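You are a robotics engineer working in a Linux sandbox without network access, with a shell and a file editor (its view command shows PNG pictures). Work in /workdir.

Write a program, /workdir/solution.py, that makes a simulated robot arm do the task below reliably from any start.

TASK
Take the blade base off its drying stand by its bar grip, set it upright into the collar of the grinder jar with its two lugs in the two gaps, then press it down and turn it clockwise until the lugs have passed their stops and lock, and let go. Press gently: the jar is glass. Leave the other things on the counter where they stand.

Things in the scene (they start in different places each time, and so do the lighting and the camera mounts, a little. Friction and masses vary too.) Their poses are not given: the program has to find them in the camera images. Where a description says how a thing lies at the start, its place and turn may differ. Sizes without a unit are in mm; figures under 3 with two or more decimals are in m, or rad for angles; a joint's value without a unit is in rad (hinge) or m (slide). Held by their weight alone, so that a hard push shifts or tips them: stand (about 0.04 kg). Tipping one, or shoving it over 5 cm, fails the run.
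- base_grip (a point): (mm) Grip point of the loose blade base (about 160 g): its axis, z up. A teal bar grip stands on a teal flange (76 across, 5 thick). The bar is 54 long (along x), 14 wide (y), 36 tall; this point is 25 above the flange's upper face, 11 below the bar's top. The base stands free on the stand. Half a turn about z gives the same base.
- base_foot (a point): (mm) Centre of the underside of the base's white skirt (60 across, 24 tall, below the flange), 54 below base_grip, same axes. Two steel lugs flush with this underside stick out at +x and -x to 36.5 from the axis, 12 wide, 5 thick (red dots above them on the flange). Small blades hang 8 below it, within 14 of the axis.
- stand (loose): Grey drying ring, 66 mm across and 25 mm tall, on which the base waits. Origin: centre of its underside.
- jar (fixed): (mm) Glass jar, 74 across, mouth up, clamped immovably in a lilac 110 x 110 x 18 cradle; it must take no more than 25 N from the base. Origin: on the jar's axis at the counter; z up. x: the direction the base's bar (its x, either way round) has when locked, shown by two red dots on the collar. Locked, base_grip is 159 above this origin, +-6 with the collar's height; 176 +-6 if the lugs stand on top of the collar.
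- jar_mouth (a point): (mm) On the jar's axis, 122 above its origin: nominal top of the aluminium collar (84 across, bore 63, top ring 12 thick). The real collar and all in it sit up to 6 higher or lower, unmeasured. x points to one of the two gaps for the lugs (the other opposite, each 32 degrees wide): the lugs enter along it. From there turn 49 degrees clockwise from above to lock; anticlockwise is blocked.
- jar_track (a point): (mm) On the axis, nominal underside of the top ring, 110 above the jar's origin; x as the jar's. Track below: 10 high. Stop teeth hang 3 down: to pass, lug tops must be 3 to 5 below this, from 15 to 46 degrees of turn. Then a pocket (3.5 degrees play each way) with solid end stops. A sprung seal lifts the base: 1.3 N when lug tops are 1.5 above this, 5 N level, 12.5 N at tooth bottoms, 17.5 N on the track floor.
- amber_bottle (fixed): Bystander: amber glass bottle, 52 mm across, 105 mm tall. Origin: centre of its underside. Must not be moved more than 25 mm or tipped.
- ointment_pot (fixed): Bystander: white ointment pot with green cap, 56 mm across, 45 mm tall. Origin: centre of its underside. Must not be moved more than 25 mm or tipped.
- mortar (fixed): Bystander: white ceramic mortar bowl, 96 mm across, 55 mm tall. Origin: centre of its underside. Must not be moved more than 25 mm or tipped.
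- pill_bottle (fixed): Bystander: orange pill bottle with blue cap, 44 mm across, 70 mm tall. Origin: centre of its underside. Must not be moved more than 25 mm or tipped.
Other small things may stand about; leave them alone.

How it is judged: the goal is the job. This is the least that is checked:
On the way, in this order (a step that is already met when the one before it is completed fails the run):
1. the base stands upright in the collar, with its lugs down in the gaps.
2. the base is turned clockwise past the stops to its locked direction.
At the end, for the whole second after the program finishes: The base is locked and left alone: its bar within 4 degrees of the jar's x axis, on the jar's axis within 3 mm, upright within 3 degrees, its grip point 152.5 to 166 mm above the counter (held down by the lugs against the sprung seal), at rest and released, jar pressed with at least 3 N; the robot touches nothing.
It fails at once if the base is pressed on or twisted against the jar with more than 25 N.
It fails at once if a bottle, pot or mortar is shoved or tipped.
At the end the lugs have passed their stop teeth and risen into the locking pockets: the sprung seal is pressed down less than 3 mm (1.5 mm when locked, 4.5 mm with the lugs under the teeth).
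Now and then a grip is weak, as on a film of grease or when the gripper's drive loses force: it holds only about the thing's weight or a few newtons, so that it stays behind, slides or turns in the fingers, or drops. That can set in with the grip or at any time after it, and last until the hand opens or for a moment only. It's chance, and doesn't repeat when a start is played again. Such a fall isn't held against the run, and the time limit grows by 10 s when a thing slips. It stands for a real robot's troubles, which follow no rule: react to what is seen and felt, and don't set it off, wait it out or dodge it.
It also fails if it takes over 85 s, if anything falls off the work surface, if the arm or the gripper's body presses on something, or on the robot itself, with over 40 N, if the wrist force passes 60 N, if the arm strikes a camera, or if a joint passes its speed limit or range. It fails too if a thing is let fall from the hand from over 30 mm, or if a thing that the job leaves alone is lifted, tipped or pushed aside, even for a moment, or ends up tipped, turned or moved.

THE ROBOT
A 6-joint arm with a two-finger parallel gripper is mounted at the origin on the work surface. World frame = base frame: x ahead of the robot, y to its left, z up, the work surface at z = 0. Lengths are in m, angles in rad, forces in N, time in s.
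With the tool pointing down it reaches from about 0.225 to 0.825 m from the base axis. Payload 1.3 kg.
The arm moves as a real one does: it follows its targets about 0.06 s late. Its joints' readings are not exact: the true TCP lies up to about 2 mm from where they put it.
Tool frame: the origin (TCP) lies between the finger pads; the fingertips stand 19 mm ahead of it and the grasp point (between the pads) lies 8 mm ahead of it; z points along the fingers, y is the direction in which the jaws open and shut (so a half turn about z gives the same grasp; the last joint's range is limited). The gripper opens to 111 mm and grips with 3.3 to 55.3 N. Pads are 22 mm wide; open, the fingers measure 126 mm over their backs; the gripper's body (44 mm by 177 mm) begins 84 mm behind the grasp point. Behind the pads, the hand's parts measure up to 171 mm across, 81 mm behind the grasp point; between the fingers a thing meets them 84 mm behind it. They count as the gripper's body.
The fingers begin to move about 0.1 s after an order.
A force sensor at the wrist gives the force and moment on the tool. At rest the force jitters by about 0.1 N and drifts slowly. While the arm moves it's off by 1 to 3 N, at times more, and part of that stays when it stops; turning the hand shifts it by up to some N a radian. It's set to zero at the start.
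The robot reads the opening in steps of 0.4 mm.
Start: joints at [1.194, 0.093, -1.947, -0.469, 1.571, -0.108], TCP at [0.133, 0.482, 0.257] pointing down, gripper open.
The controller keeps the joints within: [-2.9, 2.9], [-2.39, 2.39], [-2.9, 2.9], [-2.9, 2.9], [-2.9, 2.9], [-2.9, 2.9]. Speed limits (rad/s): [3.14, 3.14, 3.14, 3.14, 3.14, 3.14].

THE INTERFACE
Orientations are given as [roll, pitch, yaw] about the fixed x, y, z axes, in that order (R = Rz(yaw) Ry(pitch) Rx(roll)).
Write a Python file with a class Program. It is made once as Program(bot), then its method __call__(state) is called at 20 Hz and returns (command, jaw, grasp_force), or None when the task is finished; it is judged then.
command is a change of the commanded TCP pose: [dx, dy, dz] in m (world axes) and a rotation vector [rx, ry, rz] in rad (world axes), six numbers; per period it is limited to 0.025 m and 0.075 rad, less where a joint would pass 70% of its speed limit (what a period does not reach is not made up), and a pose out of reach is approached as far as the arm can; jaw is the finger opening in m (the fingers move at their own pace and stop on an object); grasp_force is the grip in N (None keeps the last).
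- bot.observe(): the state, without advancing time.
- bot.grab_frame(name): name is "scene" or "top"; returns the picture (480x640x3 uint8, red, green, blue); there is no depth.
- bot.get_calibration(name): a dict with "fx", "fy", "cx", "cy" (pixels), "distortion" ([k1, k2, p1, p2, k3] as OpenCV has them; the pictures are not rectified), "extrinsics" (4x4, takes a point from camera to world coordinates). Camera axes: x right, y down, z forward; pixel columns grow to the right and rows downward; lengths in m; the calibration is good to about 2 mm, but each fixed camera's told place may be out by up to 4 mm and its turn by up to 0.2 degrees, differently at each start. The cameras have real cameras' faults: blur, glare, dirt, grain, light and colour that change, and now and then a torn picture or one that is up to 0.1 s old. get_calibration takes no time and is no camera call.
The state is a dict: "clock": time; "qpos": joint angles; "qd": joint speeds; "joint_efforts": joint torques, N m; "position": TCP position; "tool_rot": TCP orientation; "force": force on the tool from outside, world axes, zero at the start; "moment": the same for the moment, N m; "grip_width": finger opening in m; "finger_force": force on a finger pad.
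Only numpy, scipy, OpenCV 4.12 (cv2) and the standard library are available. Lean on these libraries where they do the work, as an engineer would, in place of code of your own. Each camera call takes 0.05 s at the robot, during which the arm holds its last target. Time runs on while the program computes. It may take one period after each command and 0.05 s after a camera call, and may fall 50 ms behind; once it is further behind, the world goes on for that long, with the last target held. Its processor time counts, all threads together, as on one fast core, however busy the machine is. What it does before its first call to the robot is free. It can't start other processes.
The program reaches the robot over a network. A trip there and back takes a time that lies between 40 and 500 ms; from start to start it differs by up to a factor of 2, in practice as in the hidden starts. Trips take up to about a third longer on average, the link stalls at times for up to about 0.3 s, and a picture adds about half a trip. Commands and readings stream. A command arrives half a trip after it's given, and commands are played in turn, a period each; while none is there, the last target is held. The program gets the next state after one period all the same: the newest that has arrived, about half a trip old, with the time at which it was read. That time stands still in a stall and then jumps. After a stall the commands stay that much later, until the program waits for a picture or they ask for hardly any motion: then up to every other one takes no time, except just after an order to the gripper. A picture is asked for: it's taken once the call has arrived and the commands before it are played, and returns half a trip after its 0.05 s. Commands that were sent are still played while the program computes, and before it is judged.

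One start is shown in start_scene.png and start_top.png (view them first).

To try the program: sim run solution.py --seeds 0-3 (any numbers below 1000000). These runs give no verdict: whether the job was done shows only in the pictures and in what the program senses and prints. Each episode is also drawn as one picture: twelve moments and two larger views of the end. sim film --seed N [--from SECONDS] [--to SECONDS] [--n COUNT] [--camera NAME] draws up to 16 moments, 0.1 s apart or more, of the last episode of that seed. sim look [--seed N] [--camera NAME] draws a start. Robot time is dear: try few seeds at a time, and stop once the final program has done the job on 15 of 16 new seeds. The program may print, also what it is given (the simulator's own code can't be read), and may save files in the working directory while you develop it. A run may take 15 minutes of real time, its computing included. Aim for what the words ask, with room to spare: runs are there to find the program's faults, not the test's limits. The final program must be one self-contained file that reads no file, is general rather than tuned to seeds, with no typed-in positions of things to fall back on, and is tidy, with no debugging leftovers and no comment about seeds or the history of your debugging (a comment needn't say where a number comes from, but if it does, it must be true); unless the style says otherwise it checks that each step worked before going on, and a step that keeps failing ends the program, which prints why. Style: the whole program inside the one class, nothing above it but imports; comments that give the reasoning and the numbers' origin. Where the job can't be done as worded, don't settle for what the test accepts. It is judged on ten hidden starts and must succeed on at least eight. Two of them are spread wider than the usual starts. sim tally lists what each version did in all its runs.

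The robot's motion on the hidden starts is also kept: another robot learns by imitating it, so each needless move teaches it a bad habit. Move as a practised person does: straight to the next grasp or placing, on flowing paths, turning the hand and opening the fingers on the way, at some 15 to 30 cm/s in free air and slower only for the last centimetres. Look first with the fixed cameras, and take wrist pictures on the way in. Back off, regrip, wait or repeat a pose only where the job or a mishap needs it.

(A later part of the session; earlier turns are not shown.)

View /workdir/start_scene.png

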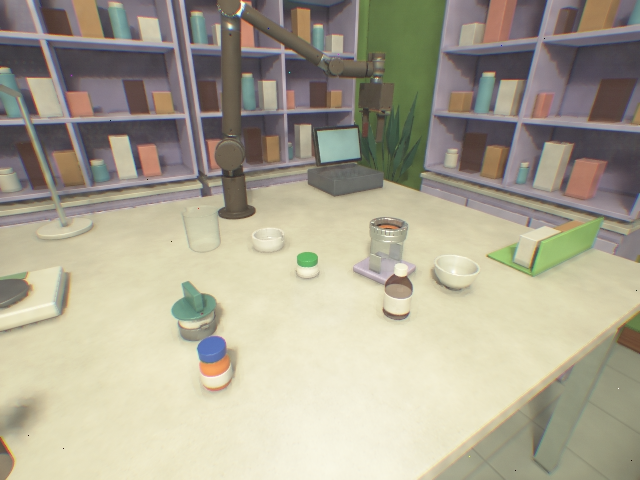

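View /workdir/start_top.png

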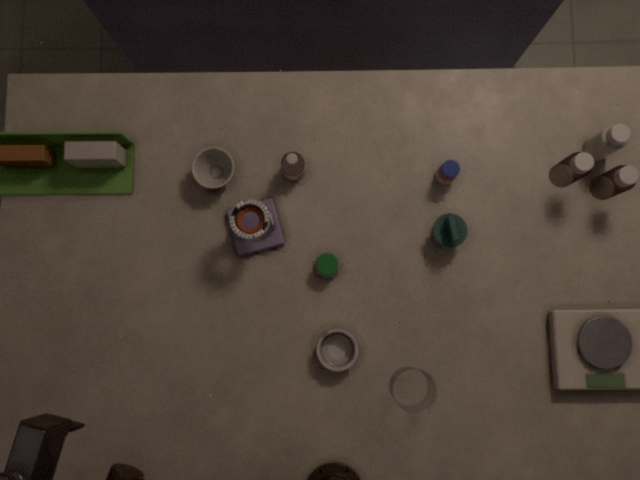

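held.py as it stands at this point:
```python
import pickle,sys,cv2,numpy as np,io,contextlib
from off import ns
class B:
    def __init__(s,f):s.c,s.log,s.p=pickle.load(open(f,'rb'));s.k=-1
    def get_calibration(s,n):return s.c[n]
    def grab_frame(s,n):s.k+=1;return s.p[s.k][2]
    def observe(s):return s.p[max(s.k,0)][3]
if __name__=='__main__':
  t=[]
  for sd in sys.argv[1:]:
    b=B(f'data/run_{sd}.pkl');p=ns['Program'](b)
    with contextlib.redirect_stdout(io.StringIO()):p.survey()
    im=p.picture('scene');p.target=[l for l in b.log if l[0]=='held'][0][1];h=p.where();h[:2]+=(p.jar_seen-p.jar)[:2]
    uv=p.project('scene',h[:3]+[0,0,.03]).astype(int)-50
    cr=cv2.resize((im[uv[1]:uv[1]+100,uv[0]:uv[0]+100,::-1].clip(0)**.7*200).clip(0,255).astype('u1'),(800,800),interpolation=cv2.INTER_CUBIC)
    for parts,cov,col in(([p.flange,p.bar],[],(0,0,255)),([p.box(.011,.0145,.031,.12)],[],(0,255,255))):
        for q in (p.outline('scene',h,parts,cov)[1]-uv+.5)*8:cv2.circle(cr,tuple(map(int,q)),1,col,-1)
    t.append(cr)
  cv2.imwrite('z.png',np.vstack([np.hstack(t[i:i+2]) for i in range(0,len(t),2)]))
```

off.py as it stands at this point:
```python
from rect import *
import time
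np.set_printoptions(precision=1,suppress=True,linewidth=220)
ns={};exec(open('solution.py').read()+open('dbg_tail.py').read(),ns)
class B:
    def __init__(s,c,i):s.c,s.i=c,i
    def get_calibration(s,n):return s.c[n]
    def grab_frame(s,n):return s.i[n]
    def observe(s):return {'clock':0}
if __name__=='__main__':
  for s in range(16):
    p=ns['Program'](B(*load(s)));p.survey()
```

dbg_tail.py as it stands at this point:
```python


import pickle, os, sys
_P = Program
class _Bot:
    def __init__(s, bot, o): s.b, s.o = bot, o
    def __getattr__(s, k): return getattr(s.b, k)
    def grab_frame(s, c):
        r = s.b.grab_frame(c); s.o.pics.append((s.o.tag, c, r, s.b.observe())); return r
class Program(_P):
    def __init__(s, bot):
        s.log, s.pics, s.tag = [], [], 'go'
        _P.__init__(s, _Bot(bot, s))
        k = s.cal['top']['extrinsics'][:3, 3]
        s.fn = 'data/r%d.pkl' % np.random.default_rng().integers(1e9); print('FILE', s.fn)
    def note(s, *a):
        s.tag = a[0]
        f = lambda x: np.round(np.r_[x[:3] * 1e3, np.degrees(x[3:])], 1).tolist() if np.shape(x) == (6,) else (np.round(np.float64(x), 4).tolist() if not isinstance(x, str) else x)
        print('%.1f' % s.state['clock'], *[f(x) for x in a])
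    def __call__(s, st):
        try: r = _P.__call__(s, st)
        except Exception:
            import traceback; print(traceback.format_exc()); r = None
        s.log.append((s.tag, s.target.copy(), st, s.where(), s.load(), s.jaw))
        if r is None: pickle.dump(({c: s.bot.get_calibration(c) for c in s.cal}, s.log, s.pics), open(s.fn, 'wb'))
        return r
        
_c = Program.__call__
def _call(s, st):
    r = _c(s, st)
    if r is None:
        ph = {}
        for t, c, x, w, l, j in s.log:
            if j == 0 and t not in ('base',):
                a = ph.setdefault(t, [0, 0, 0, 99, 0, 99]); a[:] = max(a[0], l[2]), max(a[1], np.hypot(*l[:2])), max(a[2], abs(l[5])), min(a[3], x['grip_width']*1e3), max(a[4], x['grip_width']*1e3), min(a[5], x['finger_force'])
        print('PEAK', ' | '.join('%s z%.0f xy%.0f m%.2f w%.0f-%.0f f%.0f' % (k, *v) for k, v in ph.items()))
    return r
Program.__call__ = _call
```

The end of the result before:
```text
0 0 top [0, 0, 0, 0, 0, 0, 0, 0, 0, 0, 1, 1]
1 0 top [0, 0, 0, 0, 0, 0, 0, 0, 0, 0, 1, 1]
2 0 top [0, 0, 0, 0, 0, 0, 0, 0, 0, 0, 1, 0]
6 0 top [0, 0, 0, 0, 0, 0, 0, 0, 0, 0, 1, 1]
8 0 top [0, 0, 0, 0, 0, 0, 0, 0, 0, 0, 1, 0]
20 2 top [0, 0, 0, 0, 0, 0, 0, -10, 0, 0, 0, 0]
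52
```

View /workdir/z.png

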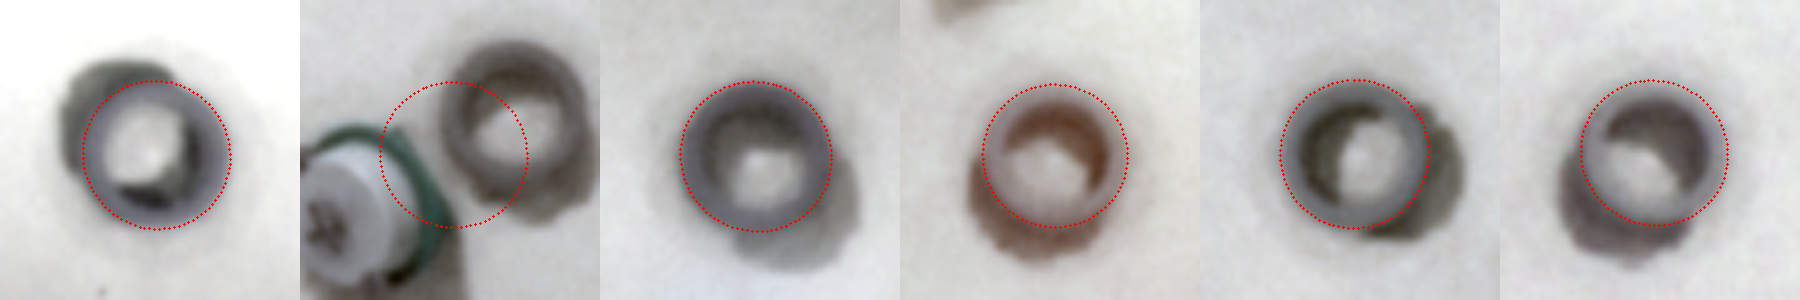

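```bash
cd /workdir; cp solution.py v_nominal.py; cat > solution.py <<'E'
import copy

import cv2
import numpy as np
from scipy.ndimage import uniform_filter1d
from scipy.spatial.transform import Rotation


class Program:
    """Takes the blade base off its stand and locks it into the jar's bayonet collar.

    Both fixed cameras find the jar and the base by fitting their outlines. The cameras are out by
    some mm and the bore leaves 1.5 mm, so one more picture, of the held base above the collar,
    lines the two up. The base goes in slightly tipped, which guides it like a chamfer, and is
    stood upright. Pressing, turning and the proof that it has locked are done by feel.

    A pose is (x, y, z, tilt about world x, tilt about world y, yaw). Motions are planned for the
    base's foot, and the hand follows from the grasp. Each step is a generator that yields one
    target pose per period. Units are m, rad, N and s; sizes are the task's unless said otherwise.
    """

    DT = 0.05
    X, Y, Z, TILT_X, TILT_Y, YAW = np.eye(6)
    START = np.array([0.133, 0.482, 0.257, 0, 0, 1.302])  # the robot's stated first TCP target
    STAND = 0.025  # the foot's height on the stand

    # The TCP as seen from the foot. The fingertips (19 mm ahead) end 2 mm above the flange (29 mm),
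    # so a grip that gives way under the press slides only that far and then pushes on the flange.
    GRASP = 0.050 * Z
    OPEN = 0.045  # 15 mm to spare on each side of the bar
    CARRY_GRIP = 40.0
    # The turn was measured to need about 0.13 Nm. 20 N on 22 mm pads holds that three times over
    # and keeps the fingers from wrenching the base against a stop when they close.
    TURN_GRIP = 20.0
    FIRM = 10.0  # a finger force below this means that the drive has gone weak

    # Tipped by 8 degrees, the skirt's low edge is 4 mm into the bore before the lugs reach the
    # collar, and the skirt cannot jam (60 cos 8 + 24 sin 8 < 63). The low edge must not land on
    # the collar, so it is held back by LEAD, which is within the 1.5 mm of play.
    TIP, LEAD = np.radians(8), 0.0013
    SEAT = 0.0155  # the foot meets the seal this far below the collar's top
    SEAL = 2500.0  # N/m, from 5 N level to 12.5 N at 3 mm
    PRESS = 16.0  # between the teeth (12.5 N) and the track's floor (17.5 N), with room for friction
    TURN = np.radians(49)

    # Mixes of red, green and blue that are higher on a part than around it, chosen on sample pictures.
    TEAL = np.float32([-1.0, 0.3, 0.25])
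    LILAC = np.float32([0.2, -1.0, 0.8])
    ORANGE = np.float32([1.0, 0.0, -1.0])
    BROWN = np.float32([1.0, -0.8, -0.2])
    BRIGHT = np.float32([0.3, 0.4, 0.3])
    # The scene lens draws red this much larger than green, and blue smaller (measured in pictures).
    FRINGE = {"scene": 0.0039, "top": 0.0}

    class Failed(Exception):
        """The job cannot go on."""

    class Lost(Exception):
        """The base is not where the hand expects it and has to be looked for."""

    def __init__(self, bot):
        self.bot = bot
        self.cal = {cam: copy.deepcopy(bot.get_calibration(cam)) for cam in ("top", "scene")}
        self.flange = self.cylinder(0.038, 0.024, 0.029)
        self.bar = self.box(0.027, 0.007, 0.029, 0.065)
        self.state, self.fresh = bot.observe(), True
        self.grasp = self.GRASP
        self.target, self.step = self.START - self.GRASP, np.zeros(6)
        self.jaw, self.grip = self.OPEN, self.CARRY_GRIP
        self.holding = self.slipped = False
        self.tare = np.zeros(6)
        self.steps = self.job()

    def __call__(self, state):
        # While the link stalls the readings repeat, and the feedback loops hold still.
        self.fresh = state["clock"] > self.state["clock"]
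        self.state = state
        try:
            if self.holding and state["grip_width"] < 0.009:  # the bar is 14 mm wide
                goal = self.steps.throw(self.Lost("the base slipped out of the fingers"))
            else:
                goal = next(self.steps)
        except StopIteration:
            return None
        except self.Failed as reason:
            print("Stopped:", reason)
            return None
        old, new = self.hand(self.target), self.hand(goal)
        turn = Rotation.from_matrix(new[:3, :3] @ old[:3, :3].T).as_rotvec()
        self.target, self.step = goal, goal - self.target
        return np.r_[new[:3, 3] - old[:3, 3], turn], self.jaw, self.grip

    # ------------------------------------------------------------------ the job

    def job(self):
        base, fallen = self.survey(), False
        for _ in range(4):
            try:
                yield from self.pick(base, fallen)
                yield from self.install(self.in_collar(base))
                yield from self.release()
                yield from self.move([(self.target + 0.06 * self.Z, 0.15)], 0.3)  # clear of the 36 mm bar
                print("The base is locked.")
                return
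            except self.Lost as reason:
                print("Looking again:", reason)
                base, fallen = yield from self.look_again(base)
        raise self.Failed("the base was lost four times")

    def install(self, seated):
        for _ in range(3):
            if not seated:
                yield from self.carry()
                seated = yield from self.seat()
            if seated and (yield from self.lock()):
                return
            seated = False
        raise self.Failed("the base does not go into the collar")

    def pick(self, base, fallen):
        """Comes down along the base's axis and grips the bar."""
        # Either way round serves for the bar and for the gaps. Take the pair with the least turning
        # that keeps the last joint (azimuth less yaw, limit 2.9) in range to the end of the turn.
        halves = np.pi * np.arange(-2, 3)
        pairs = [(bar, gap) for bar in base[5] + halves for gap in self.jar[5] + self.TURN + halves
                 if abs(bar - np.arctan2(base[1], base[0])) < 2.6
                 and abs(gap - self.TURN / 2 - np.arctan2(self.jar[1], self.jar[0])) < 2.2]
        yaw, self.entry = min(pairs, key=lambda p: abs(p[0] - self.target[5]) / 2 + abs(p[1] - p[0]))
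        goal = np.r_[base[:5], yaw]
        # A fallen base leans, so it is gripped higher, clear of the flange's raised side.
        self.slipped = fallen
        self.set_grasp(self.GRASP + 0.012 * fallen * self.Z)
        if fallen:
            goal = self.roll_limited(goal)
        self.grip = self.TURN_GRIP if self.in_collar(base) else self.CARRY_GRIP
        # 95 mm up, the fingertips pass over the collar, the tallest thing on the way.
        axis = np.r_[self.matrix(goal)[:3, 2], 0, 0, 0]
        above = goal + 0.095 * axis / axis[2]
        yield from self.guarded(self.move([(above, 0.30), (goal + 0.02 * axis, 0.17), (goal, 0.06)]), goal)
        yield from self.close()
        self.picked = None if fallen else (self.matrix(goal)[:2, 0], (self.where() - base)[:2])

    def roll_limited(self, pose):
        """Rolls a grasp about the bar until the hand's body (177 mm long, 138 mm above the foot)
        stays higher than the collar. Closing the fingers rights the base by the rest."""
        T = self.matrix(pose)
        roll = np.arctan2(T[2, 1], T[2, 2])
        room = np.arcsin(np.clip((pose[2] + 0.138 * T[2, 2] - 0.130) / 0.0885, 0, 1))
        excess = roll - np.clip(roll, -room, room)
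        if T[2, 2] < np.cos(np.radians(55)) or abs(excess) > np.radians(30):
            raise self.Failed("the base has fallen over and its bar cannot be gripped from above")
        pivot = self.matrix(0.053 * self.Z)  # the middle of what the pads grip
        return self.pose(T @ pivot @ self.matrix(-excess * self.TILT_X) @ np.linalg.inv(pivot), pose[5])

    def close(self):
        """Closes on the bar, and again if the fingers neither reach its width nor press."""
        for _ in range(3):
            self.jaw = 0.0
            for _ in range(30):
                yield self.target
                if self.state["grip_width"] < 0.009:
                    raise self.Lost("the fingers closed on nothing")
                if self.state["grip_width"] < 0.016 and self.state["finger_force"] > self.FIRM:
                    self.holding = True
                    return
            yield from self.release()
        raise self.Lost("the fingers get no firm hold of the bar")

    def release(self):
        self.jaw, self.holding = self.OPEN, False
        for _ in range(60):
            yield self.target
            if self.state["grip_width"] > 0.025:
                return
        raise self.Failed("the fingers do not open")

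    def carry(self):
        """Lifts the base and brings it above the collar, turned to the gaps and tipped."""
        # It tips about the lugs, so these stay level, and towards the scene camera, which then
        # sees more of the flange.
        sideways = np.array([-np.sin(self.entry), np.cos(self.entry), 0, 0, 0, 0])
        self.low = sideways * np.sign(sideways[:2] @ (self.eye("scene") - self.jar[:3])[:2])
        tilt = self.TIP * np.array([-self.low[1], self.low[0]])
        # 38 mm up, even a base that has slid far down the fingers clears the collar.
        hover = np.r_[self.jar[:3], tilt, self.entry] + 0.038 * self.Z - self.LEAD * self.low
        start = self.target
        # Joint friction holds the shoulder back as the lift begins, which in trials drew the hand
        # 7 mm inwards. Leading with the bend of a 7 N load offsets that.
        first = start + 7 * self.give() + 0.005 * self.Z
        up = np.r_[start[:2], max(self.jar[2] + 0.030, first[2]), start[3:]]
        self.grip = self.CARRY_GRIP
        legs = [(first, 0.08), (up, 0.25), (hover + 0.008 * self.Z, 0.28), (hover, 0.05)]
        path = self.move(legs)
        yield from path if self.load()[2] > 5 else self.guarded(path, start)
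        yield from self.wait(0.1)  # a picture may be 0.1 s old

    def seat(self):
        """Lowers the base into the collar and stands it upright. Returns whether it went in."""
        self.line_up()
        self.tare = self.tare + self.load()
        top = self.jar[2]
        mouth = np.r_[self.jar[:3], -self.TIP * self.low[1], self.TIP * self.low[0], self.entry]
        mouth -= self.LEAD * self.low
        # A touch is felt about 0.4 s late and the arm yields 1.5 to 3 N/mm (both measured), so
        # 12 mm/s keeps a landing on the collar under 15 N.
        legs = [(mouth + 0.018 * self.Z, 0.07), (mouth + 0.007 * self.Z, 0.04), (mouth - 0.012 * self.Z, 0.012)]
        for goal in self.move(legs, 0.3):
            touched = self.where()[2] < top + 0.012 and np.linalg.norm(self.load()[:3]) > 2.5
            if touched or goal[2] < top - 0.007:
                break
            yield goal
        if not (yield from self.feel_in(mouth)):
            return False
        upright = np.r_[self.target[:2], top - self.SEAT + 0.0015, 0, 0, self.entry] + self.LEAD * self.low
        for step in self.increments([(upright, 0.008)], 0.2):
            yield self.target + step + self.comply(1.0)
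        return True

    def feel_in(self, mouth):
        """Goes on down with at most about 4 N until the lugs are 6 mm into the gaps."""
        for _ in range(120):
            force, here = self.load()[:3], self.where()
            if here[2] < mouth[2] - 0.006 and force[2] < 4:
                return True
            if np.linalg.norm((self.target - mouth)[:2]) > 0.015:
                break
            goal = self.target + self.comply(1.0)
            if self.fresh:
                if force[2] > 2 + np.linalg.norm(force[:2]):
                    # It stands on the collar. If on its low edge, it has to go back; if on a
                    # lug, it slides on until the low edge meets the bore's wall.
                    on_low_edge = self.contact_point() @ self.low[:2] > 0.015
                    goal += 0.0004 * (-self.low if on_low_edge else self.low)
                goal[2] += np.clip(0.00015 * (force[2] - 4), -0.0006, 0.0006)
                goal[2] = max(goal[2], here[2] - 0.006)
            yield goal
        return False

    def lock(self):
        """Presses, turns and checks. Returns False if the base turns out to stand on the collar."""
        # One degree over: the 1.5 mm of play lets one lug trail by 2.5 degrees, the teeth end at
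        # 46 and the end stops are at 52.5.
        stop = self.entry - self.TURN - np.radians(1)
        self.grip = self.TURN_GRIP
        for _ in range(4):
            if self.slipped or self.state["finger_force"] < self.FIRM:
                yield from self.regrip()
            yield from self.press()
            if self.where()[2] > self.jar[2] - 0.012:  # pressed home, the foot is 21 mm down
                yield from self.ease()
                return False
            turned = yield from self.turn(stop)
            rise = yield from self.ease()
            # In the pockets the seal lifts the base 3 mm more than the 1.5 mm it can under the teeth.
            if turned and rise > 0.0028:
                return True
            if turned:
                stop = max(stop - np.radians(1.5), self.entry - self.TURN - np.radians(3.5))
        raise self.Failed("the lugs do not pass their stops")

    def press(self):
        """Presses the seal, slowing as the force builds. It stops 2 N early, since the commands
        still on their way add about that much."""
        give = self.give()
        for _ in range(160):
            push = self.load()[2]
            if push > self.PRESS - 2:
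                return
            if self.where()[2] < self.jar[2] - 0.032:  # 10 mm below the track's floor
                raise self.Lost("the seal does not push back")
            more = np.clip(0.85 * (self.PRESS - push), 2.5, 11.0) * self.DT * self.fresh
            touching = push > 2 or self.target[2] < self.jar[2] - self.SEAT - 0.001
            per_newton = self.Z / self.SEAL + (give if touching else give[2] * self.Z)
            yield self.target - more * per_newton + self.comply(1.0)
        raise self.Failed("the pressing force does not build up")

    def turn(self, stop):
        """Turns clockwise to `stop`, level and at an even force. Returns whether the base came along."""
        give, width, torque = self.give(), self.state["grip_width"], self.load()[5]
        for step in self.increments([(np.r_[self.target[:5], stop], 0.025)], 0.4):
            load = self.load()
            if self.state["grip_width"] > width + 0.001:  # the bar is prying the fingers apart
                self.slipped = True
                return False
            if load[5] - torque > 0.35:  # 10 N at the lugs: against a tooth or the end stops
                yaw = self.where()[5]
                yield from self.move([(np.r_[self.target[:5], yaw + np.radians(2)], 0.04)], 0.1)
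                return yaw < self.entry - np.radians(46)
            excess = load[2] - np.clip(load[2], self.PRESS - 1, self.PRESS + 1.5)
            lean = np.r_[0, 0, 0, self.where()[3:5], 0]
            yield self.target + step + self.comply(2.0) + (excess * give - 1.2 * lean) * self.DT * self.fresh
        return True

    def ease(self):
        """Takes the pressure off and returns how far the seal lifted the base."""
        give, pressed, width = self.give(), self.where()[2], self.state["grip_width"]
        per_newton = give + self.Z / self.SEAL
        for _ in range(80):
            push, here = self.load()[2], self.where()
            if push < 4 or here[2] > pressed + 0.0032:
                break
            # The force that would remain if the target stayed, from how far it lies below the base.
            left = (here[2] - self.target[2] + push / self.SEAL) / per_newton[2]
            less = np.clip(6 * left, 4.0, 30.0) * self.DT * self.fresh
            yield self.target + less * per_newton + self.comply(1.0)
        if self.state["grip_width"] > max(width, 0.014) + 0.001:
            self.slipped = True
        return 0.0 if self.slipped else self.where()[2] - pressed

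    def regrip(self):
        """Lets go of the base in the collar, where it is safe, and grips it afresh."""
        here = self.where()
        # A bar that lags by an angle a holds the 22 mm pads 14 cos a + 22 sin a apart.
        spread = np.clip(self.state["grip_width"] / np.hypot(0.014, 0.022), 0, 1)
        lag = max(0.0, np.arcsin(spread) - np.arctan2(0.014, 0.022))
        seated = np.r_[here[:2], self.jar[2] - self.SEAT - 0.001, 0, 0, min(here[5] + lag, self.entry)]
        yield from self.release()
        self.set_grasp(self.GRASP)
        seen, quality = self.sight(self.picture("scene"), seated, np.arange(-0.02, 0.0061, 0.002))
        if quality < 0.4 or not self.in_collar(seen):
            raise self.Lost("the base does not sit in the collar")
        yield from self.guarded(self.move([(seated, 0.04)], 0.3), seated)
        yield from self.close()
        self.slipped = False

    def look_again(self, last):
        """Finds the base after a mishap. Returns its pose and whether it has fallen."""
        self.jaw, self.holding = self.OPEN, False
        travel = self.step * [1, 1, 0, 0, 0, 1]
        for share in (0.8, 0.6, 0.4, 0.2):
            yield self.target + share * travel
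        yield from self.release()
        self.set_grasp(self.GRASP)
        clear = np.r_[self.target[:2], max(self.target[2], self.where()[2] + 0.05), self.target[3:]]
        if self.target[2] > 0.10 and abs(last[2] - self.STAND) < 0.001:
            # If it merely stayed behind on the stand, the scene camera shows that from here.
            yield from self.wait(0.2)
            scene = self.picture("scene")
            seen, quality = self.fit(last - self.scene_bias, [(scene, self.TEAL, [self.flange, self.bar], [])],
                                     [self.X, self.Y, self.YAW], (4, 3, 2, 1.5, 1.5))
            seen = seen + self.scene_bias
            if quality > 0.8 and np.linalg.norm((seen - last)[:2]) < 0.010:
                return seen, False
        # Otherwise draw the arm in, out of the top camera's way.
        azimuth = np.arctan2(self.target[1], self.target[0])
        aside = np.array([0.27 * np.cos(azimuth), 0.27 * np.sin(azimuth), 0.2, 0, 0, azimuth])
        yield from self.move([(clear, 0.15), (aside, 0.28)])
        for _ in range(3):
            base = self.find_fallen(self.picture("top"), self.picture("scene"))
            if base is not None:
                return base, not self.in_collar(base)
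            yield from self.wait(0.5)  # it may still be rolling
        raise self.Failed("the base is not to be seen with its bar up")

    def in_collar(self, base):
        offset = base - self.jar
        return (np.linalg.norm(offset[:2]) < 0.010 and offset[2] < -0.009 and base[2] > 0.08
                and np.linalg.norm(base[3:5]) < np.radians(7))

    # ------------------------------------------------------------------ motion and touch

    def hand(self, pose):
        return self.matrix(pose) @ self.matrix(self.grasp)

    def set_grasp(self, grasp):
        """Changes where the base is taken to be in the hand, without moving the hand."""
        self.target = self.pose(self.hand(self.target) @ np.linalg.inv(self.matrix(grasp)), self.target[5])
        self.grasp = grasp

    def where(self):
        """The foot's pose according to the joints. The tool's z points down, the base's up."""
        T = np.eye(4)
        T[:3, :3] = Rotation.from_euler("xyz", self.state["tool_rot"]).as_matrix() * [1, -1, -1]
        T[:3, 3] = self.state["position"]
        return self.pose(T @ np.linalg.inv(self.matrix(self.grasp)), self.target[5])

    def load(self):
        return np.r_[self.state["force"], self.state["moment"]] - self.tare

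    def contact_point(self):
        """Where the base is supported, from its foot. The sensor is 0.24 above the foot (measured
        as the ratio of moment to sideways force)."""
        load = self.load()
        moment = load[3:] + np.cross(0.24 * self.matrix(self.where())[:3, 2], load[:3])
        return np.array([-moment[1], moment[0]]) / load[2]

    def give(self):
        """How far the foot yields per newton pushing it up.

        The three pitch joints bend, so the hand also moves outwards and tips (about 11 mm and
        2 degrees at 16 N). Commanding the opposite presses straight down. The lengths and the
        stiffnesses (Nm/rad) were fitted to logged joint angles and torques.
        """
        q, foot = self.state["qpos"], self.where()
        out = np.array([np.cos(q[0]), np.sin(q[0])])
        angles, lengths = np.array([0, q[1], q[1] - q[2]]), np.array([0.206, 0.411, 0.337])
        lever = foot[:2] @ out - np.cumsum(lengths * np.sin(angles))
        height = np.cumsum(lengths * np.cos(angles)) - foot[2]
        bend = lever / [700.0, 430.0, 190.0]
        return np.r_[bend @ height * out, bend @ lever, bend.sum() * out[1], -bend.sum() * out[0], 0]

    def comply(self, ignore):
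        """A step that yields to sideways force above `ignore`; 1.2 mm/s per N is steady despite the lag."""
        side = self.load()[:2]
        excess = side * max(0.0, 1 - ignore / max(np.linalg.norm(side), 1e-6))
        return np.r_[0.0012 * self.DT * excess.clip(-5, 5), 0, 0, 0, 0] * self.fresh

    def guarded(self, path, near):
        """Follows a path that should be free, and gives up on 14 N within 4 cm of `near`."""
        for goal in path:
            if np.linalg.norm((self.where() - near)[:3]) < 0.04 and np.linalg.norm(self.load()[:3]) > 14:
                raise self.Lost("the hand met resistance")
            yield goal

    def move(self, legs, blend=0.5):
        """Targets along straight legs of (pose, speed), smoothed over `blend` seconds, which rounds
        the corners and eases in and out. A leg turns at most 25 rad per m, and 1.2 rad/s."""
        poses = np.array([self.target] + [pose for pose, _ in legs])
        speed = np.array([speed for _, speed in legs])
        change = np.diff(poses, axis=0)
        seconds = np.maximum(np.linalg.norm(change[:, :3], axis=1) / speed,
                             np.linalg.norm(change[:, 3:], axis=1) / np.minimum(25 * speed, 1.2))
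        knots = np.r_[0, np.cumsum(seconds + 1e-6)]
        window = np.hanning(round(blend / self.DT) + 2)[1:-1]
        t = np.arange(2 - len(window), np.ceil(knots[-1] / self.DT) + len(window)) * self.DT
        smooth = [np.convolve(np.interp(t, knots, axis), window / window.sum(), "valid") for axis in poses.T]
        yield from np.transpose(smooth)

    def increments(self, legs, blend):
        return np.diff([self.target, *self.move(legs, blend)], axis=0)

    def wait(self, seconds):
        for _ in range(round(seconds / self.DT)):
            yield self.target

    # ------------------------------------------------------------------ finding the things

    def survey(self):
        """Finds the jar and returns the base's pose. Poor fits call for new pictures."""
        for attempt in range(3):
            top, scene = self.picture("top"), self.picture("scene")
            # Clear views put 0.65 to 1 of an outline on an edge; a thing partly hidden puts less.
            enough = (0.6, 0.5, 0.35)[attempt]
            if self.find_jar(top, scene, enough):
                base = self.find_base(top, scene, enough)
                if base is not None:
                    return base
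        raise self.Failed("the jar or the base is not to be seen")

    def find_jar(self, top, scene, enough):
        """Sets self.jar: the centre of the collar's top, and the locked direction as its yaw."""
        # The orange seal is a ring 38 mm inside (measured in pictures), seen through the bore.
        red, green, _ = self.log_colours(top)
        xy, match = self.spot(np.clip(red - green, 0, 0.5), 0.106,
                              [(0.020, 0.030, 1), (0, 0.016, -0.5), (0.034, 0.042, -0.5)])
        if match < 0.08:  # the jar scores 0.15 to 0.4
            return False
        flat, turning = [self.X, self.Y], [self.X, self.Y, self.YAW]
        hole = [(top, -self.ORANGE, [self.cylinder(0.019, 0.105, 0.105)], [])]
        seal, _ = self.fit(np.r_[xy, 0, 0, 0, 0], hole, flat, (3, 2, 1.5))
        # The gaps are the darkest pair of 32 degree arcs in the collar (sampled every 2 degrees).
        ring = np.stack([self.cylinder(r, 0.122, 0.122, 180) for r in (0.033, 0.035, 0.037)]) + seal[:3]
        light = (self.sample(top[1], self.project("top", ring)) @ self.BRIGHT).reshape(-1, 90).mean(0)
        dark = uniform_filter1d(light, 15, mode="wrap") / uniform_filter1d(light, 31, mode="wrap")
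        yaw = np.radians(2.0 * dark.argmin()) - self.TURN
        # The cradle is square to the jar, and its long edges give the direction more finely. Its
        # rounded edges, the clamps and the collar's 30 mm depth were measured in pictures.
        block = np.vstack([self.box(0.0545, 0.051, 0.003, 0.015), self.box(0.051, 0.0545, 0.003, 0.015),
                           self.box(0.052, 0.052, 0, 0.018)])
        cradle = (self.LILAC, [block], [self.cylinder(0.042, 0.092, 0.122), self.box(0.015, 0.043, 0.018, 0.06)])
        above, sure_above = self.fit(seal + yaw * self.YAW, [(top, *cradle)], turning, (4, 3, 2, 1.5, 1.5))
        side, sure_side = self.fit(above, [(scene, *cradle)], turning, (6, 5, 4, 3, 2, 1.5, 1.5))
        if (min(sure_above, sure_side) < enough or np.linalg.norm((side - above)[:2]) > 0.025
                or max(abs(above[5] - yaw), abs(above[5] - side[5])) > np.radians(6)):
            return False
        height = self.collar_height(scene, side)
        seal, _ = self.fit(seal + (height - 0.122) * self.Z, hole, flat, (1.5,))
        above[:2] = (above[:2] + seal[:2]) / 2
        # The scene camera is a little better than the top one across its view and, looking down
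        # at only 30 degrees, half as good along it. Both are then moved to agree on the jar.
        gap, across = (side - above)[:2], self.across(side)[:2]
        xy = above[:2] + 0.2 * gap + 0.4 * (gap @ across) * across
        self.jar = np.r_[xy, height, 0, 0, (above[5] + side[5]) / 2]
        self.eye("top")[:2] += xy - above[:2]
        self.eye("scene")[:2] += xy - side[:2]
        return True

    def collar_height(self, scene, jar):
        """Matches the collar's lower edge and the bore's near rim, above which the seal shows."""
        dx, dy = self.eye("scene")[:2] - jar[:2]
        arc = np.arctan2(dy, dx) + np.linspace(-0.8, 0.8, 25)
        heights = np.arange(0.1135, 0.1305, 0.00025)
        score = 0
        for radius, below, colour in ((0.042, 0.030, -self.BRIGHT), (0.0315, 0.0, self.ORANGE)):
            grid = np.broadcast_arrays(jar[0] + radius * np.cos(arc), jar[1] + radius * np.sin(arc),
                                       heights[:, None] - below)
            score += np.gradient((self.sample(scene[1], self.project("scene", np.dstack(grid))) @ colour).mean(1))
        return np.clip(heights[uniform_filter1d(score, 7).argmax()], 0.115, 0.129)

    def find_base(self, top, scene, enough):
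        """The base on its stand: its place from above, the bar's direction from both cameras."""
        xy, match = self.teal_spot(top, self.STAND + 0.029)
        if match < 0.07:  # the base scores 0.14 to 0.25
            return None
        flat, turning = [self.X, self.Y], [self.X, self.Y, self.YAW]
        above, _ = self.fit(np.r_[xy, self.STAND, 0, 0, 0], [(top, self.TEAL, [self.flange], [])], flat, (3, 2))
        side, _ = self.fit(above, self.flange_edges(scene), flat, (5, 4, 3, 2))
        from_above, from_side = self.base_edges(top), self.base_edges(scene)
        turn = max((yaw * self.YAW for yaw in np.radians(np.arange(-90, 90, 6))),
                   key=lambda t: self.strength(above + t, from_above[1:]) + 2 * self.strength(side + t, from_side))
        above, sure_above = self.fit(above + turn, from_above, turning, (2, 1.5, 1.5))
        side, sure_side = self.fit(side + turn, from_side, turning, (2, 2, 1.5, 1.5))
        if sure_above < enough:
            return None
        # The fingers square the bar up, so the top view alone will do if the side view is blocked.
        if sure_side > 0.6:
            above[5] = (above[5] + 2 * side[5]) / 3
        self.scene_bias = (above - side) * [1, 1, 0, 0, 0, 0]
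        return above

    def find_fallen(self, top, scene):
        """The base at any place and lean, from both cameras at once; None if nothing fits."""
        xy, match = self.teal_spot(top, 0.04)
        if match < 0.04:
            return None
        eye, free = self.eye("top"), np.eye(6)
        leans = [(0.0, 0.0)] + [(lean * np.cos(a), lean * np.sin(a))
                                for lean in (0.35, 0.75) for a in np.arange(8) * np.pi / 4]
        flange = self.flange_edges(top) + self.flange_edges(scene)
        whole = self.base_edges(top) + self.base_edges(scene)
        starts = []
        for z in (0.036, 0.054, self.jar[2] + 0.02):  # the flange on the counter, the stand, the jar
            centre = eye + (np.r_[xy, 0.04] - eye) * (eye[2] - z) / (eye[2] - 0.04)
            for lean in leans:
                pose = np.r_[0, 0, 0, lean, 0]
                pose[:3] = centre - 0.030 * self.matrix(pose)[:3, 2]
                starts.append(self.fit(pose, flange, free[:5], (5, 3, 2))[0])
        fits = []
        for pose in sorted(starts, key=lambda p: -self.strength(p, flange))[:6]:
            pose = max((pose + yaw * self.YAW for yaw in np.radians(np.arange(-90, 90, 10))),
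                       key=lambda p: self.strength(p, whole))
            fits.append(self.fit(pose, whole, free, (3, 2, 1.5, 1.5)))
        pose, quality = max(fits, key=lambda f: f[1] * self.strength(f[0], whole))
        return pose if quality > 0.6 and pose[2] > -0.005 else None

    def line_up(self):
        """Measures how the base lies in the hand and corrects the jar's place by it."""
        self.set_grasp(self.GRASP)
        for _ in range(3):
            scene = self.picture("scene")
            nominal = self.where()
            base, quality = self.sight(scene, nominal, np.arange(-0.002, 0.031, 0.002))
            if quality > 0.45:
                break
        else:
            return  # the first estimate stands, and the base goes in by feel
        # The near finger shows against the bar and tells how far off centre the grip is.
        along = np.r_[self.matrix(base)[:3, 0], 0, 0, 0]
        near = 0.011 * np.sign(self.matrix(base)[:3, 1] @ self.low[:3])
        finger = [(scene, self.BROWN, [self.box(0.0095, 0.004, 0.031, 0.1) + [0, near, 0]],
                   [self.box(0.03, 0.016, 0.064, 0.12)])]
        off_centre = max(np.arange(-0.012, 0.0121, 0.0005), key=lambda d: self.strength(base - d * along, finger))
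        held = self.pose(np.linalg.inv(self.matrix(nominal)) @ self.matrix(base), 0.0)
        # Firm grips read up to 4.7 mm low, since the flange's colour bleeds onto the skirt.
        sag = max(0.0, -held[2] - 0.003)
        self.slipped = self.slipped or sag > 0.003 or abs(held[4]) > np.radians(3)
        self.set_grasp(self.GRASP - off_centre * self.X + sag * self.Z - held[4] * self.TILT_Y)

        # The cameras' common error, by least squares from three sources, each with its spread:
        # across the view, where the held base appears against where the joints put it; along the
        # bar, how far off centre it was picked up; and the error's expected size.
        across = self.across(nominal)
        sources = [(across[:2], (self.where() - base) @ across, 0.0006), ((1, 0), 0, 0.0025), ((0, 1), 0, 0.0025)]
        if self.picked and not self.slipped:
            bar, hand_offset = self.picked
            sources.append((bar, off_centre + hand_offset @ bar, 0.0015))
        self.picked = None
        error = np.linalg.lstsq([np.divide(row, spread) for row, _, spread in sources],
                                [value / spread for _, value, spread in sources], rcond=None)[0]
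        for place in (self.jar, self.eye("top"), self.eye("scene")):
            place[:2] += error

    def sight(self, scene, pose, sags):
        """Fits the base between the fingers, where it may have slid down by `sags` or swung."""
        T = self.matrix(pose)
        across, down, swing = self.across(pose), np.r_[-T[:3, 2], 0, 0, 0], np.r_[0, 0, 0, T[:2, 1], 0]
        # The fingers hide the bar's middle, and its top tends to glare, so both are left out.
        covers = [self.box(0.011, 0.016, 0.031, 0.12), self.box(0.03, 0.008, 0.062, 0.07)]
        edges = [(scene, self.TEAL, [self.flange, self.bar], covers)]
        start = max((pose + sag * down + d * across for sag in sags for d in (-0.005, 0, 0.005)),
                    key=lambda p: self.strength(p, edges))
        swung = self.fit(start, edges, [across, down, swing], (4, 3, 2, 1.5, 1.5))
        if abs((swung[0] - pose) @ swing) > np.radians(4):  # less is within the fit's scatter
            return swung
        return self.fit(start, edges, [across, down], (3, 2, 1.5, 1.5))

    def flange_edges(self, view):
        """The flange's rim, leaving out what the bar may hide at any turn."""
        covers = [self.cylinder(0.028, 0.039, 0.065)] if view[0] == "scene" else []
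        return [(view, self.TEAL, [self.flange], covers)]

    def base_edges(self, view):
        """From the side the teal silhouette; from above the flange and the bar's bright top."""
        if view[0] == "scene":
            return [(view, self.TEAL, [self.flange, self.bar], [])]
        return [(view, self.TEAL, [self.flange], [self.bar]),
                (view, self.BRIGHT, [self.box(0.027, 0.007, 0.065, 0.065)], [])]

    def teal_spot(self, top, z):
        """Teal has more green and more blue than red, which sets it apart from the green cap."""
        red, green, blue = self.log_colours(top)
        teal = np.clip(np.minimum(green - red, 2.5 * (blue - red)), 0, 0.25)
        return self.spot(teal, z, [(0, 0.036, 1), (0.042, 0.052, -1)])

    def spot(self, score, z, rings):
        """Where, within reach at height z, a top-view score best matches (inner, outer, weight) rings."""
        x, y = np.meshgrid(np.arange(0.2, 0.8, 0.003), np.arange(-0.48, 0.48, 0.003))
        plan = self.sample(score, self.project("top", np.dstack([x, y, np.full_like(x, z)])))
        r = np.hypot(*np.mgrid[-18:19, -18:19]) * 0.003
        masks = [((inner <= r) & (r < outer), weight) for inner, outer, weight in rings]
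        match = cv2.filter2D(plan, -1, np.float32(sum(weight * mask / mask.sum() for mask, weight in masks)))
        best = np.unravel_index(match.argmax(), match.shape)
        return np.array([x[best], y[best]]), match[best]

    # ------------------------------------------------------------------ fitting outlines
    # `edges` is a list of (view, colour mix, parts, covers). Parts and covers are the corners of
    # convex bodies in the thing's own frame; covers only hide. A view is (camera, picture).

    def fit(self, pose, edges, freedom, reaches):
        """Moves a pose along `freedom` until its outlines lie on edges, searching `reaches` pixels
        in turn. Returns the pose and the share of the outline that ends within 0.6 pixels."""
        freedom = np.array(freedom)
        # Each outline also gets a free swelling, since blur moves an edge to its darker side.
        damping = np.diag(np.r_[freedom ** 2 @ [1000, 1000, 1000, 1, 1, 1], np.ones(len(edges))])
        for reach in reaches:
            rows, gaps, clarity = [], [], []
            for group, ((cam, image), colour, parts, covers) in enumerate(edges):
                points, pixels, normals = self.outline(cam, pose, parts, covers)
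                if len(points) < 4:
                    return pose, 0.0
                offsets, edge = self.edge_profile(image, colour, pixels, normals, reach)
                peak, each = np.clip(edge.argmax(1), 1, len(offsets) - 2), np.arange(len(points))
                a, b, c = edge[each, peak - 1], edge[each, peak], edge[each, peak + 1]
                gaps.append(offsets[peak] + 0.25 * np.clip((c - a) / np.maximum(2 * b - a - c, 1e-6), -1, 1))
                clarity.append(np.clip(b / max(np.median(b), 1e-3), 0, 1.2) ** 2 * (b >= np.maximum(a, c)))
                moved = np.array([self.project(cam, self.place(pose + 1e-4 * f, points)) for f in freedom])
                slopes = ((moved - pixels) * normals).sum(2).T / 1e-4
                rows.append(np.c_[slopes, np.eye(len(edges))[[group] * len(points)]])
            A, gap, clear = np.vstack(rows), np.concatenate(gaps), np.concatenate(clarity)
            weight = clear
            for _ in range(5):  # Cauchy weights discount shadows and things in front
                change = np.linalg.solve(A.T @ (A * weight[:, None]) + damping, A.T @ (weight * gap))
                weight = clear / (1 + ((gap - A @ change) / (0.25 * reach)) ** 2)
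            pose = pose + change[:len(freedom)] @ freedom
        return pose, np.mean((np.abs(gap - A @ change) < 0.6) & (clear > 0.1))

    def strength(self, pose, edges):
        """The contrast along a pose's outlines; the root favours many edges over a few strong ones."""
        total = 0.0
        for (cam, image), colour, parts, covers in edges:
            _, pixels, normals = self.outline(cam, pose, parts, covers)
            if len(pixels):
                total += np.sqrt(self.edge_profile(image, colour, pixels, normals, 0.5)[1].max(1).clip(0)).mean()
        return total

    def edge_profile(self, image, colour, pixels, normals, reach):
        """The colour's fall from inside to outside, every half pixel along each normal."""
        offsets = np.arange(-reach - 0.5, reach + 0.6, 0.5)
        strip = self.sample(image, pixels[:, None] + offsets[:, None] * normals[:, None]) @ colour
        return offsets[1:-1], strip[:, :-2] - strip[:, 2:]

    def outline(self, cam, pose, parts, covers):
        """Points a pixel apart on the parts' visible silhouette, their pixels and outward normals."""
        hulls = []
        for body in [*parts, *covers]:
            pixels = self.project(cam, self.place(pose, body))
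            order = cv2.convexHull(np.float32(pixels), returnPoints=False)[:, 0]
            sides = np.roll(pixels[order], -1, 0) - pixels[order]
            lengths = np.linalg.norm(sides, axis=1)
            hulls.append((body[order], pixels[order], sides[:, ::-1] * [1, -1] / lengths[:, None], lengths))
        found = []
        for k, (corners, _, normals, lengths) in enumerate(hulls[:len(parts)]):
            run = np.r_[0, np.cumsum(lengths)]
            s = np.arange(0.5, run[-1], 1.0)
            i = np.searchsorted(run, s) - 1
            points = corners[i] + (np.roll(corners, -1, 0) - corners)[i] * ((s - run[i]) / lengths[i])[:, None]
            pixels, visible = self.project(cam, self.place(pose, points)), np.ones(len(s), bool)
            for _, other, outward, _ in hulls[:k] + hulls[k + 1:]:
                visible &= (pixels @ outward.T - (other * outward).sum(1)).max(1) > 1.5
            found.append((points[visible], pixels[visible], normals[i][visible]))
        return [np.vstack(column) for column in zip(*found)]

    # ------------------------------------------------------------------ cameras and geometry

    def picture(self, cam):
        """A view without colour fringes, scaled so that the counter is white in any light."""
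        image, c = np.float32(self.bot.grab_frame(cam)), self.cal[cam]
        self.state = self.bot.observe()
        for channel, s in ((0, self.FRINGE[cam]), (2, -self.FRINGE[cam])):
            warp = np.float32([[1 - s, 0, s * c["cx"]], [0, 1 - s, s * c["cy"]]])
            image[..., channel] = cv2.warpAffine(image[..., channel], warp, image.shape[1::-1])
        x, y = np.meshgrid(np.linspace(0.3, 0.7, 20), np.linspace(-0.35, 0.35, 30))
        counter = np.median(self.sample(image, self.project(cam, np.dstack([x, y, 0 * x]))), axis=(0, 1))
        return cam, cv2.GaussianBlur(image / np.float32(np.maximum(counter, 1)), (0, 0), 0.6)

    def eye(self, cam):
        return self.cal[cam]["extrinsics"][:3, 3]

    def across(self, pose):
        """The level direction at right angles to the scene camera's line of sight."""
        dx, dy = pose[:2] - self.eye("scene")[:2]
        return np.array([dy, -dx, 0, 0, 0, 0]) / np.hypot(dx, dy)

    def project(self, cam, points):
        """OpenCV's radial lens model, for whole grids; cv2.projectPoints would add Jacobians."""
        c = self.cal[cam]
        local = (points - self.eye(cam)) @ c["extrinsics"][:3, :3]
        ray = local[..., :2] / local[..., 2:]
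        r2 = (ray * ray).sum(-1, keepdims=True)
        k1, k2, _, _, k3 = c["distortion"]
        return ray * (1 + r2 * (k1 + r2 * (k2 + r2 * k3))) * [c["fx"], c["fy"]] + [c["cx"], c["cy"]]

    def place(self, pose, points):
        T = self.matrix(pose)
        return points @ T[:3, :3].T + T[:3, 3]

    @staticmethod
    def log_colours(view):
        """Differences of these are colour ratios, which shadows change little."""
        return cv2.split(np.log(cv2.GaussianBlur(view[1], (0, 0), 1.0) + 0.04))

    @staticmethod
    def sample(image, pixels):
        return cv2.remap(image, np.float32(pixels), None, cv2.INTER_LINEAR, borderMode=cv2.BORDER_REPLICATE)

    @staticmethod
    def matrix(pose):
        T = np.eye(4)
        T[:3, :3], T[:3, 3] = Rotation.from_euler("zyx", pose[:2:-1]).as_matrix(), pose[:3]
        return T

    @staticmethod
    def pose(T, near_yaw):
        yaw, tilt_y, tilt_x = Rotation.from_matrix(T[:3, :3]).as_euler("zyx")
        return np.r_[T[:3, 3], tilt_x, tilt_y, yaw + 2 * np.pi * np.round((near_yaw - yaw) / (2 * np.pi))]

    @staticmethod
    def cylinder(radius, z0, z1, n=48):
        a = np.arange(n) * 2 * np.pi / n
        return np.vstack([np.c_[radius * np.cos(a), radius * np.sin(a), np.full(n, z)] for z in {z0, z1}])

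    @staticmethod
    def box(half_x, half_y, z0, z1):
        return np.array([[x, y, z] for x in (-half_x, half_x) for y in (-half_y, half_y) for z in {z0, z1}])
E
cat > dbg_tail.py <<'E'


import pickle, inspect
_P = Program
def _f(x):
    if np.shape(x) == (6,): return '[' + ' '.join('%.1f' % v for v in np.r_[x[:3] * 1e3, np.degrees(x[3:])]) + ']'
    return x
class _Bot:
    def __init__(s, bot, o): s.b, s.o = bot, o
    def __getattr__(s, k): return getattr(s.b, k)
    def grab_frame(s, c):
        r = s.b.grab_frame(c); s.o.pics.append((s.o.tag, c, r, s.b.observe())); return r
class Program(_P):
    def __init__(s, bot):
        s.log, s.pics, s.tag, s.qs = [], [], 'go', []
        _P.__init__(s, _Bot(bot, s))
        s.fn = 'data/r%d.pkl' % np.random.default_rng().integers(1e9); print('FILE', s.fn)
    def fit(s, *a):
        r = _P.fit(s, *a); s.qs.append(round(float(r[1]), 2)); return r
    def survey(s):
        b = _P.survey(s); print('  jar', _f(s.jar), 'base', _f(b), 'q', s.qs[1:3], s.qs[-2:], 'n', len(s.pics), 'bias', (s.scene_bias[:2]*1e3).round(1)); return b
    def sight(s, sc, pose, sags):
        r = _P.sight(s, sc, pose, sags); print('  sight', _f(r[0] - pose), '%.2f' % r[1], end=' '); return r
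    def line_up(s):
        j = s.jar.copy(); _P.line_up(s); print('grasp', _f(s.grasp), 'err', ((s.jar - j)[:2]*1e3).round(1), 'slipped' * int(s.slipped))
    def find_fallen(s, *a):
        r = _P.find_fallen(s, *a); print('  fallen', None if r is None else _f(r), s.qs[-6:]); return r
    def hook(s, st): pass
    def __call__(s, st):
        try: r = _P.__call__(s, st)
        except Exception:
            import traceback; print(traceback.format_exc()); r = None
        s.log.append((s.tag, s.target.copy(), st, s.where(), s.load(), s.jaw))
        if r is not None and hasattr(s, 'tamper'): r = s.tamper(r, st)
        if r is None:
            pickle.dump(({c: s.bot.get_calibration(c) for c in s.cal}, s.log, s.pics), open(s.fn, 'wb'))
            seg = []
            for e in s.log:
                if not seg or seg[-1][0] != e[0]: seg.append((e[0], []))
                seg[-1][1].append(e)
            out = []
            for t, es in seg:
                L = np.array([e[4] for e in es]); w = [e[2]['grip_width'] * 1e3 for e in es]; ff = [e[2]['finger_force'] for e in es]
                o = '%s@%.1f' % (t, es[0][2]['clock'])
                if t in ('seat', 'feel_in', 'press', 'turn', 'ease', 'regrip'):
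                    o += ' z%.0f xy%.0f m%.2f d%.1f' % (L[:, 2].max(), np.hypot(L[:, 0], L[:, 1]).max(), abs(L[:, 5]).max(), (es[-1][3][2] - s.jar[2]) * 1e3)
                if t in ('carry', 'seat', 'press', 'turn') and (np.ptp(w) > .5 or min(ff) < 19 or t == 'carry' and min(ff) < 38): o += ' W%.0f-%.0f f%.0f' % (min(w), max(w), min(ff))
                out.append(o)
            print('  ' + ' | '.join(out))
        return r
def _wrap(n):
    f = getattr(_P, n)
    def g(s, *a):
        old, s.tag = s.tag, n
        try: return (yield from f(s, *a))
        finally: s.tag = old
    setattr(Program, n, g)
for _n in 'pick carry seat feel_in press turn ease regrip look_again release'.split(): _wrap(_n)
E
cat > fall.py <<'E'
from held import *
import time
t=[]
for f in sys.argv[1:]:
    b=B(f);p=ns['Program'](b);p.survey();b.k=len(b.p)-3
    vs=[p.picture('top'),p.picture('scene')];t0=time.process_time();pose=p.find_fallen(*vs);print(f,time.process_time()-t0)
    xy,m=p.teal_spot(vs[0],.04);c=np.r_[xy,.04] if pose is None else pose[:3]+[0,0,.03];col=[]
    for v in vs:
        uv=p.project(v[0],c).astype(int)-35
        cr=cv2.resize((v[1][uv[1]:uv[1]+70,uv[0]:uv[0]+70,::-1].clip(0)**.7*210).clip(0,255).astype('u1'),(280,280),interpolation=cv2.INTER_CUBIC)
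        if pose is not None:
            for _,_,pa,co in p.base_edges(v):
                for q in (p.outline(v[0],pose,pa,co)[1]-uv+.5)*4:cv2.circle(cr,tuple(map(int,q)),1,(0,0,255),-1)
        col.append(cr)
    t.append(np.vstack(col))
cv2.imwrite('z.png',np.hstack(t))
E
python3 off.py | grep -v FILE; OMP_NUM_THREADS=1 python3 fall.py data/drop_2*.pkl | grep -v "FILE\| jar"
```

View /workdir/z.png

```text
  jar [540.0 87.1 126.8 0.0 0.0 -10.6] base [523.9 -203.1 25.0 0.0 0.0 -10.0] q [0.83, 0.72] [0.8, 0.98] n 2 bias [-1.1  4.9]
  jar [525.7 -87.8 120.3 0.0 0.0 26.5] base [628.7 190.9 25.0 0.0 0.0 -2.3] q [0.95, 0.94] [0.75, 1.0] n 2 bias [0.  0.7]
  jar [583.1 167.3 121.8 0.0 0.0 -8.5] base [460.2 -40.2 25.0 0.0 0.0 13.4] q [0.74, 0.93] [0.82, 1.0] n 2 bias [-3.1  0.4]
  jar [456.2 154.4 121.0 0.0 0.0 11.7] base [568.8 -210.9 25.0 0.0 0.0 18.8] q [0.9, 1.0] [0.84, 0.98] n 2 bias [-1.3 -1.9]
  jar [471.4 -55.5 123.5 0.0 0.0 -8.1] base [595.6 256.1 25.0 0.0 0.0 27.4] q [0.91, 0.97] [0.85, 0.97] n 2 bias [-0.  -3.7]
  jar [556.8 -191.5 124.3 0.0 0.0 -0.9] base [434.6 276.7 25.0 0.0 0.0 -3.2] q [0.95, 0.43] [0.78, 1.0] n 6 bias [ 5.  -1.3]
  jar [511.9 147.3 117.2 0.0 0.0 3.5] base [524.6 -158.0 25.0 0.0 0.0 50.8] q [0.73, 0.86] [0.86, 0.95] n 2 bias [-1.3  1.4]
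  jar [458.9 228.7 118.8 0.0 0.0 -2.3] base [499.8 -179.6 25.0 0.0 0.0 -24.5] q [0.78, 1.0] [0.78, 0.96] n 2 bias [0.8 2.2]
  jar [407.1 154.0 118.0 0.0 0.0 20.4] base [491.3 -249.5 25.0 0.0 0.0 -15.1] q [0.93, 0.96] [0.78, 0.88] n 2 bias [ 1.2 -4.4]
  jar [553.9 203.1 116.8 0.0 0.0 19.4] base [443.8 -147.9 25.0 0.0 0.0 -9.3] q [0.86, 0.94] [0.81, 0.99] n 2 bias [-3.9  1.6]
  jar [464.2 -259.2 122.8 0.0 0.0 -5.7] base [505.8 217.8 25.0 0.0 0.0 21.4] q [0.96, 0.89] [0.85, 0.73] n 2 bias [-1.8 -1.6]
  jar [523.9 -223.3 115.0 0.0 0.0 -10.3] base [393.1 268.4 25.0 0.0 0.0 33.2] q [0.88, 0.77] [0.87, 1.0] n 2 bias [-18.7   4.7]
  jar [408.3 250.3 115.8 0.0 0.0 -4.1] base [543.4 -102.9 25.0 0.0 0.0 13.4] q [0.91, 0.91] [0.88, 0.91] n 2 bias [ 0.3 -2.7]
  jar [494.8 -220.4 118.0 0.0 0.0 -0.8] base [574.1 233.6 25.0 0.0 0.0 41.1] q [0.82, 0.95] [0.71, 1.0] n 2 bias [0.3 1.6]
  jar [525.9 67.8 124.3 0.0 0.0 22.9] base [563.6 -234.8 25.0 0.0 0.0 -14.3] q [0.91, 0.76] [0.76, 0.88] n 2 bias [-1.8  0.9]
  jar [477.6 142.6 122.3 0.0 0.0 -9.7] base [468.2 -135.3 25.0 0.0 0.0 19.2] q [0.94, 1.0] [0.88, 1.0] n 2 bias [-1.5  0.4]
  fallen None [0.35, 0.36, 0.36, 0.39, 0.34, 0.31]
data/drop_20.pkl 0.37624870899999996
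  fallen None [0.38, 0.33, 0.43, 0.34, 0.3, 0.37]
data/drop_21.pkl 0.38598726699999986
  fallen None [0.51, 0.6, 0.6, 0.51, 0.52, 0.5]
data/drop_22.pkl 0.360959477
  fallen [509.1 154.3 -1.3 1.2 0.5 -68.1] [0.83, 0.83, 0.82, 0.83, 0.83, 0.82]
data/drop_23.pkl 0.35270395099999985
  fallen [478.7 -115.0 -0.8 -0.6 0.0 30.1] [0.93, 0.93, 0.93, 0.93, 0.93, 0.93]
data/drop_24.pkl 0.35021996999999994
  fallen [441.3 -157.2 26.4 -70.8 14.9 31.4] [0.67, 0.69, 0.67, 0.25, 0.3, 0.3]
data/drop_25.pkl 0.3559468630000002
```

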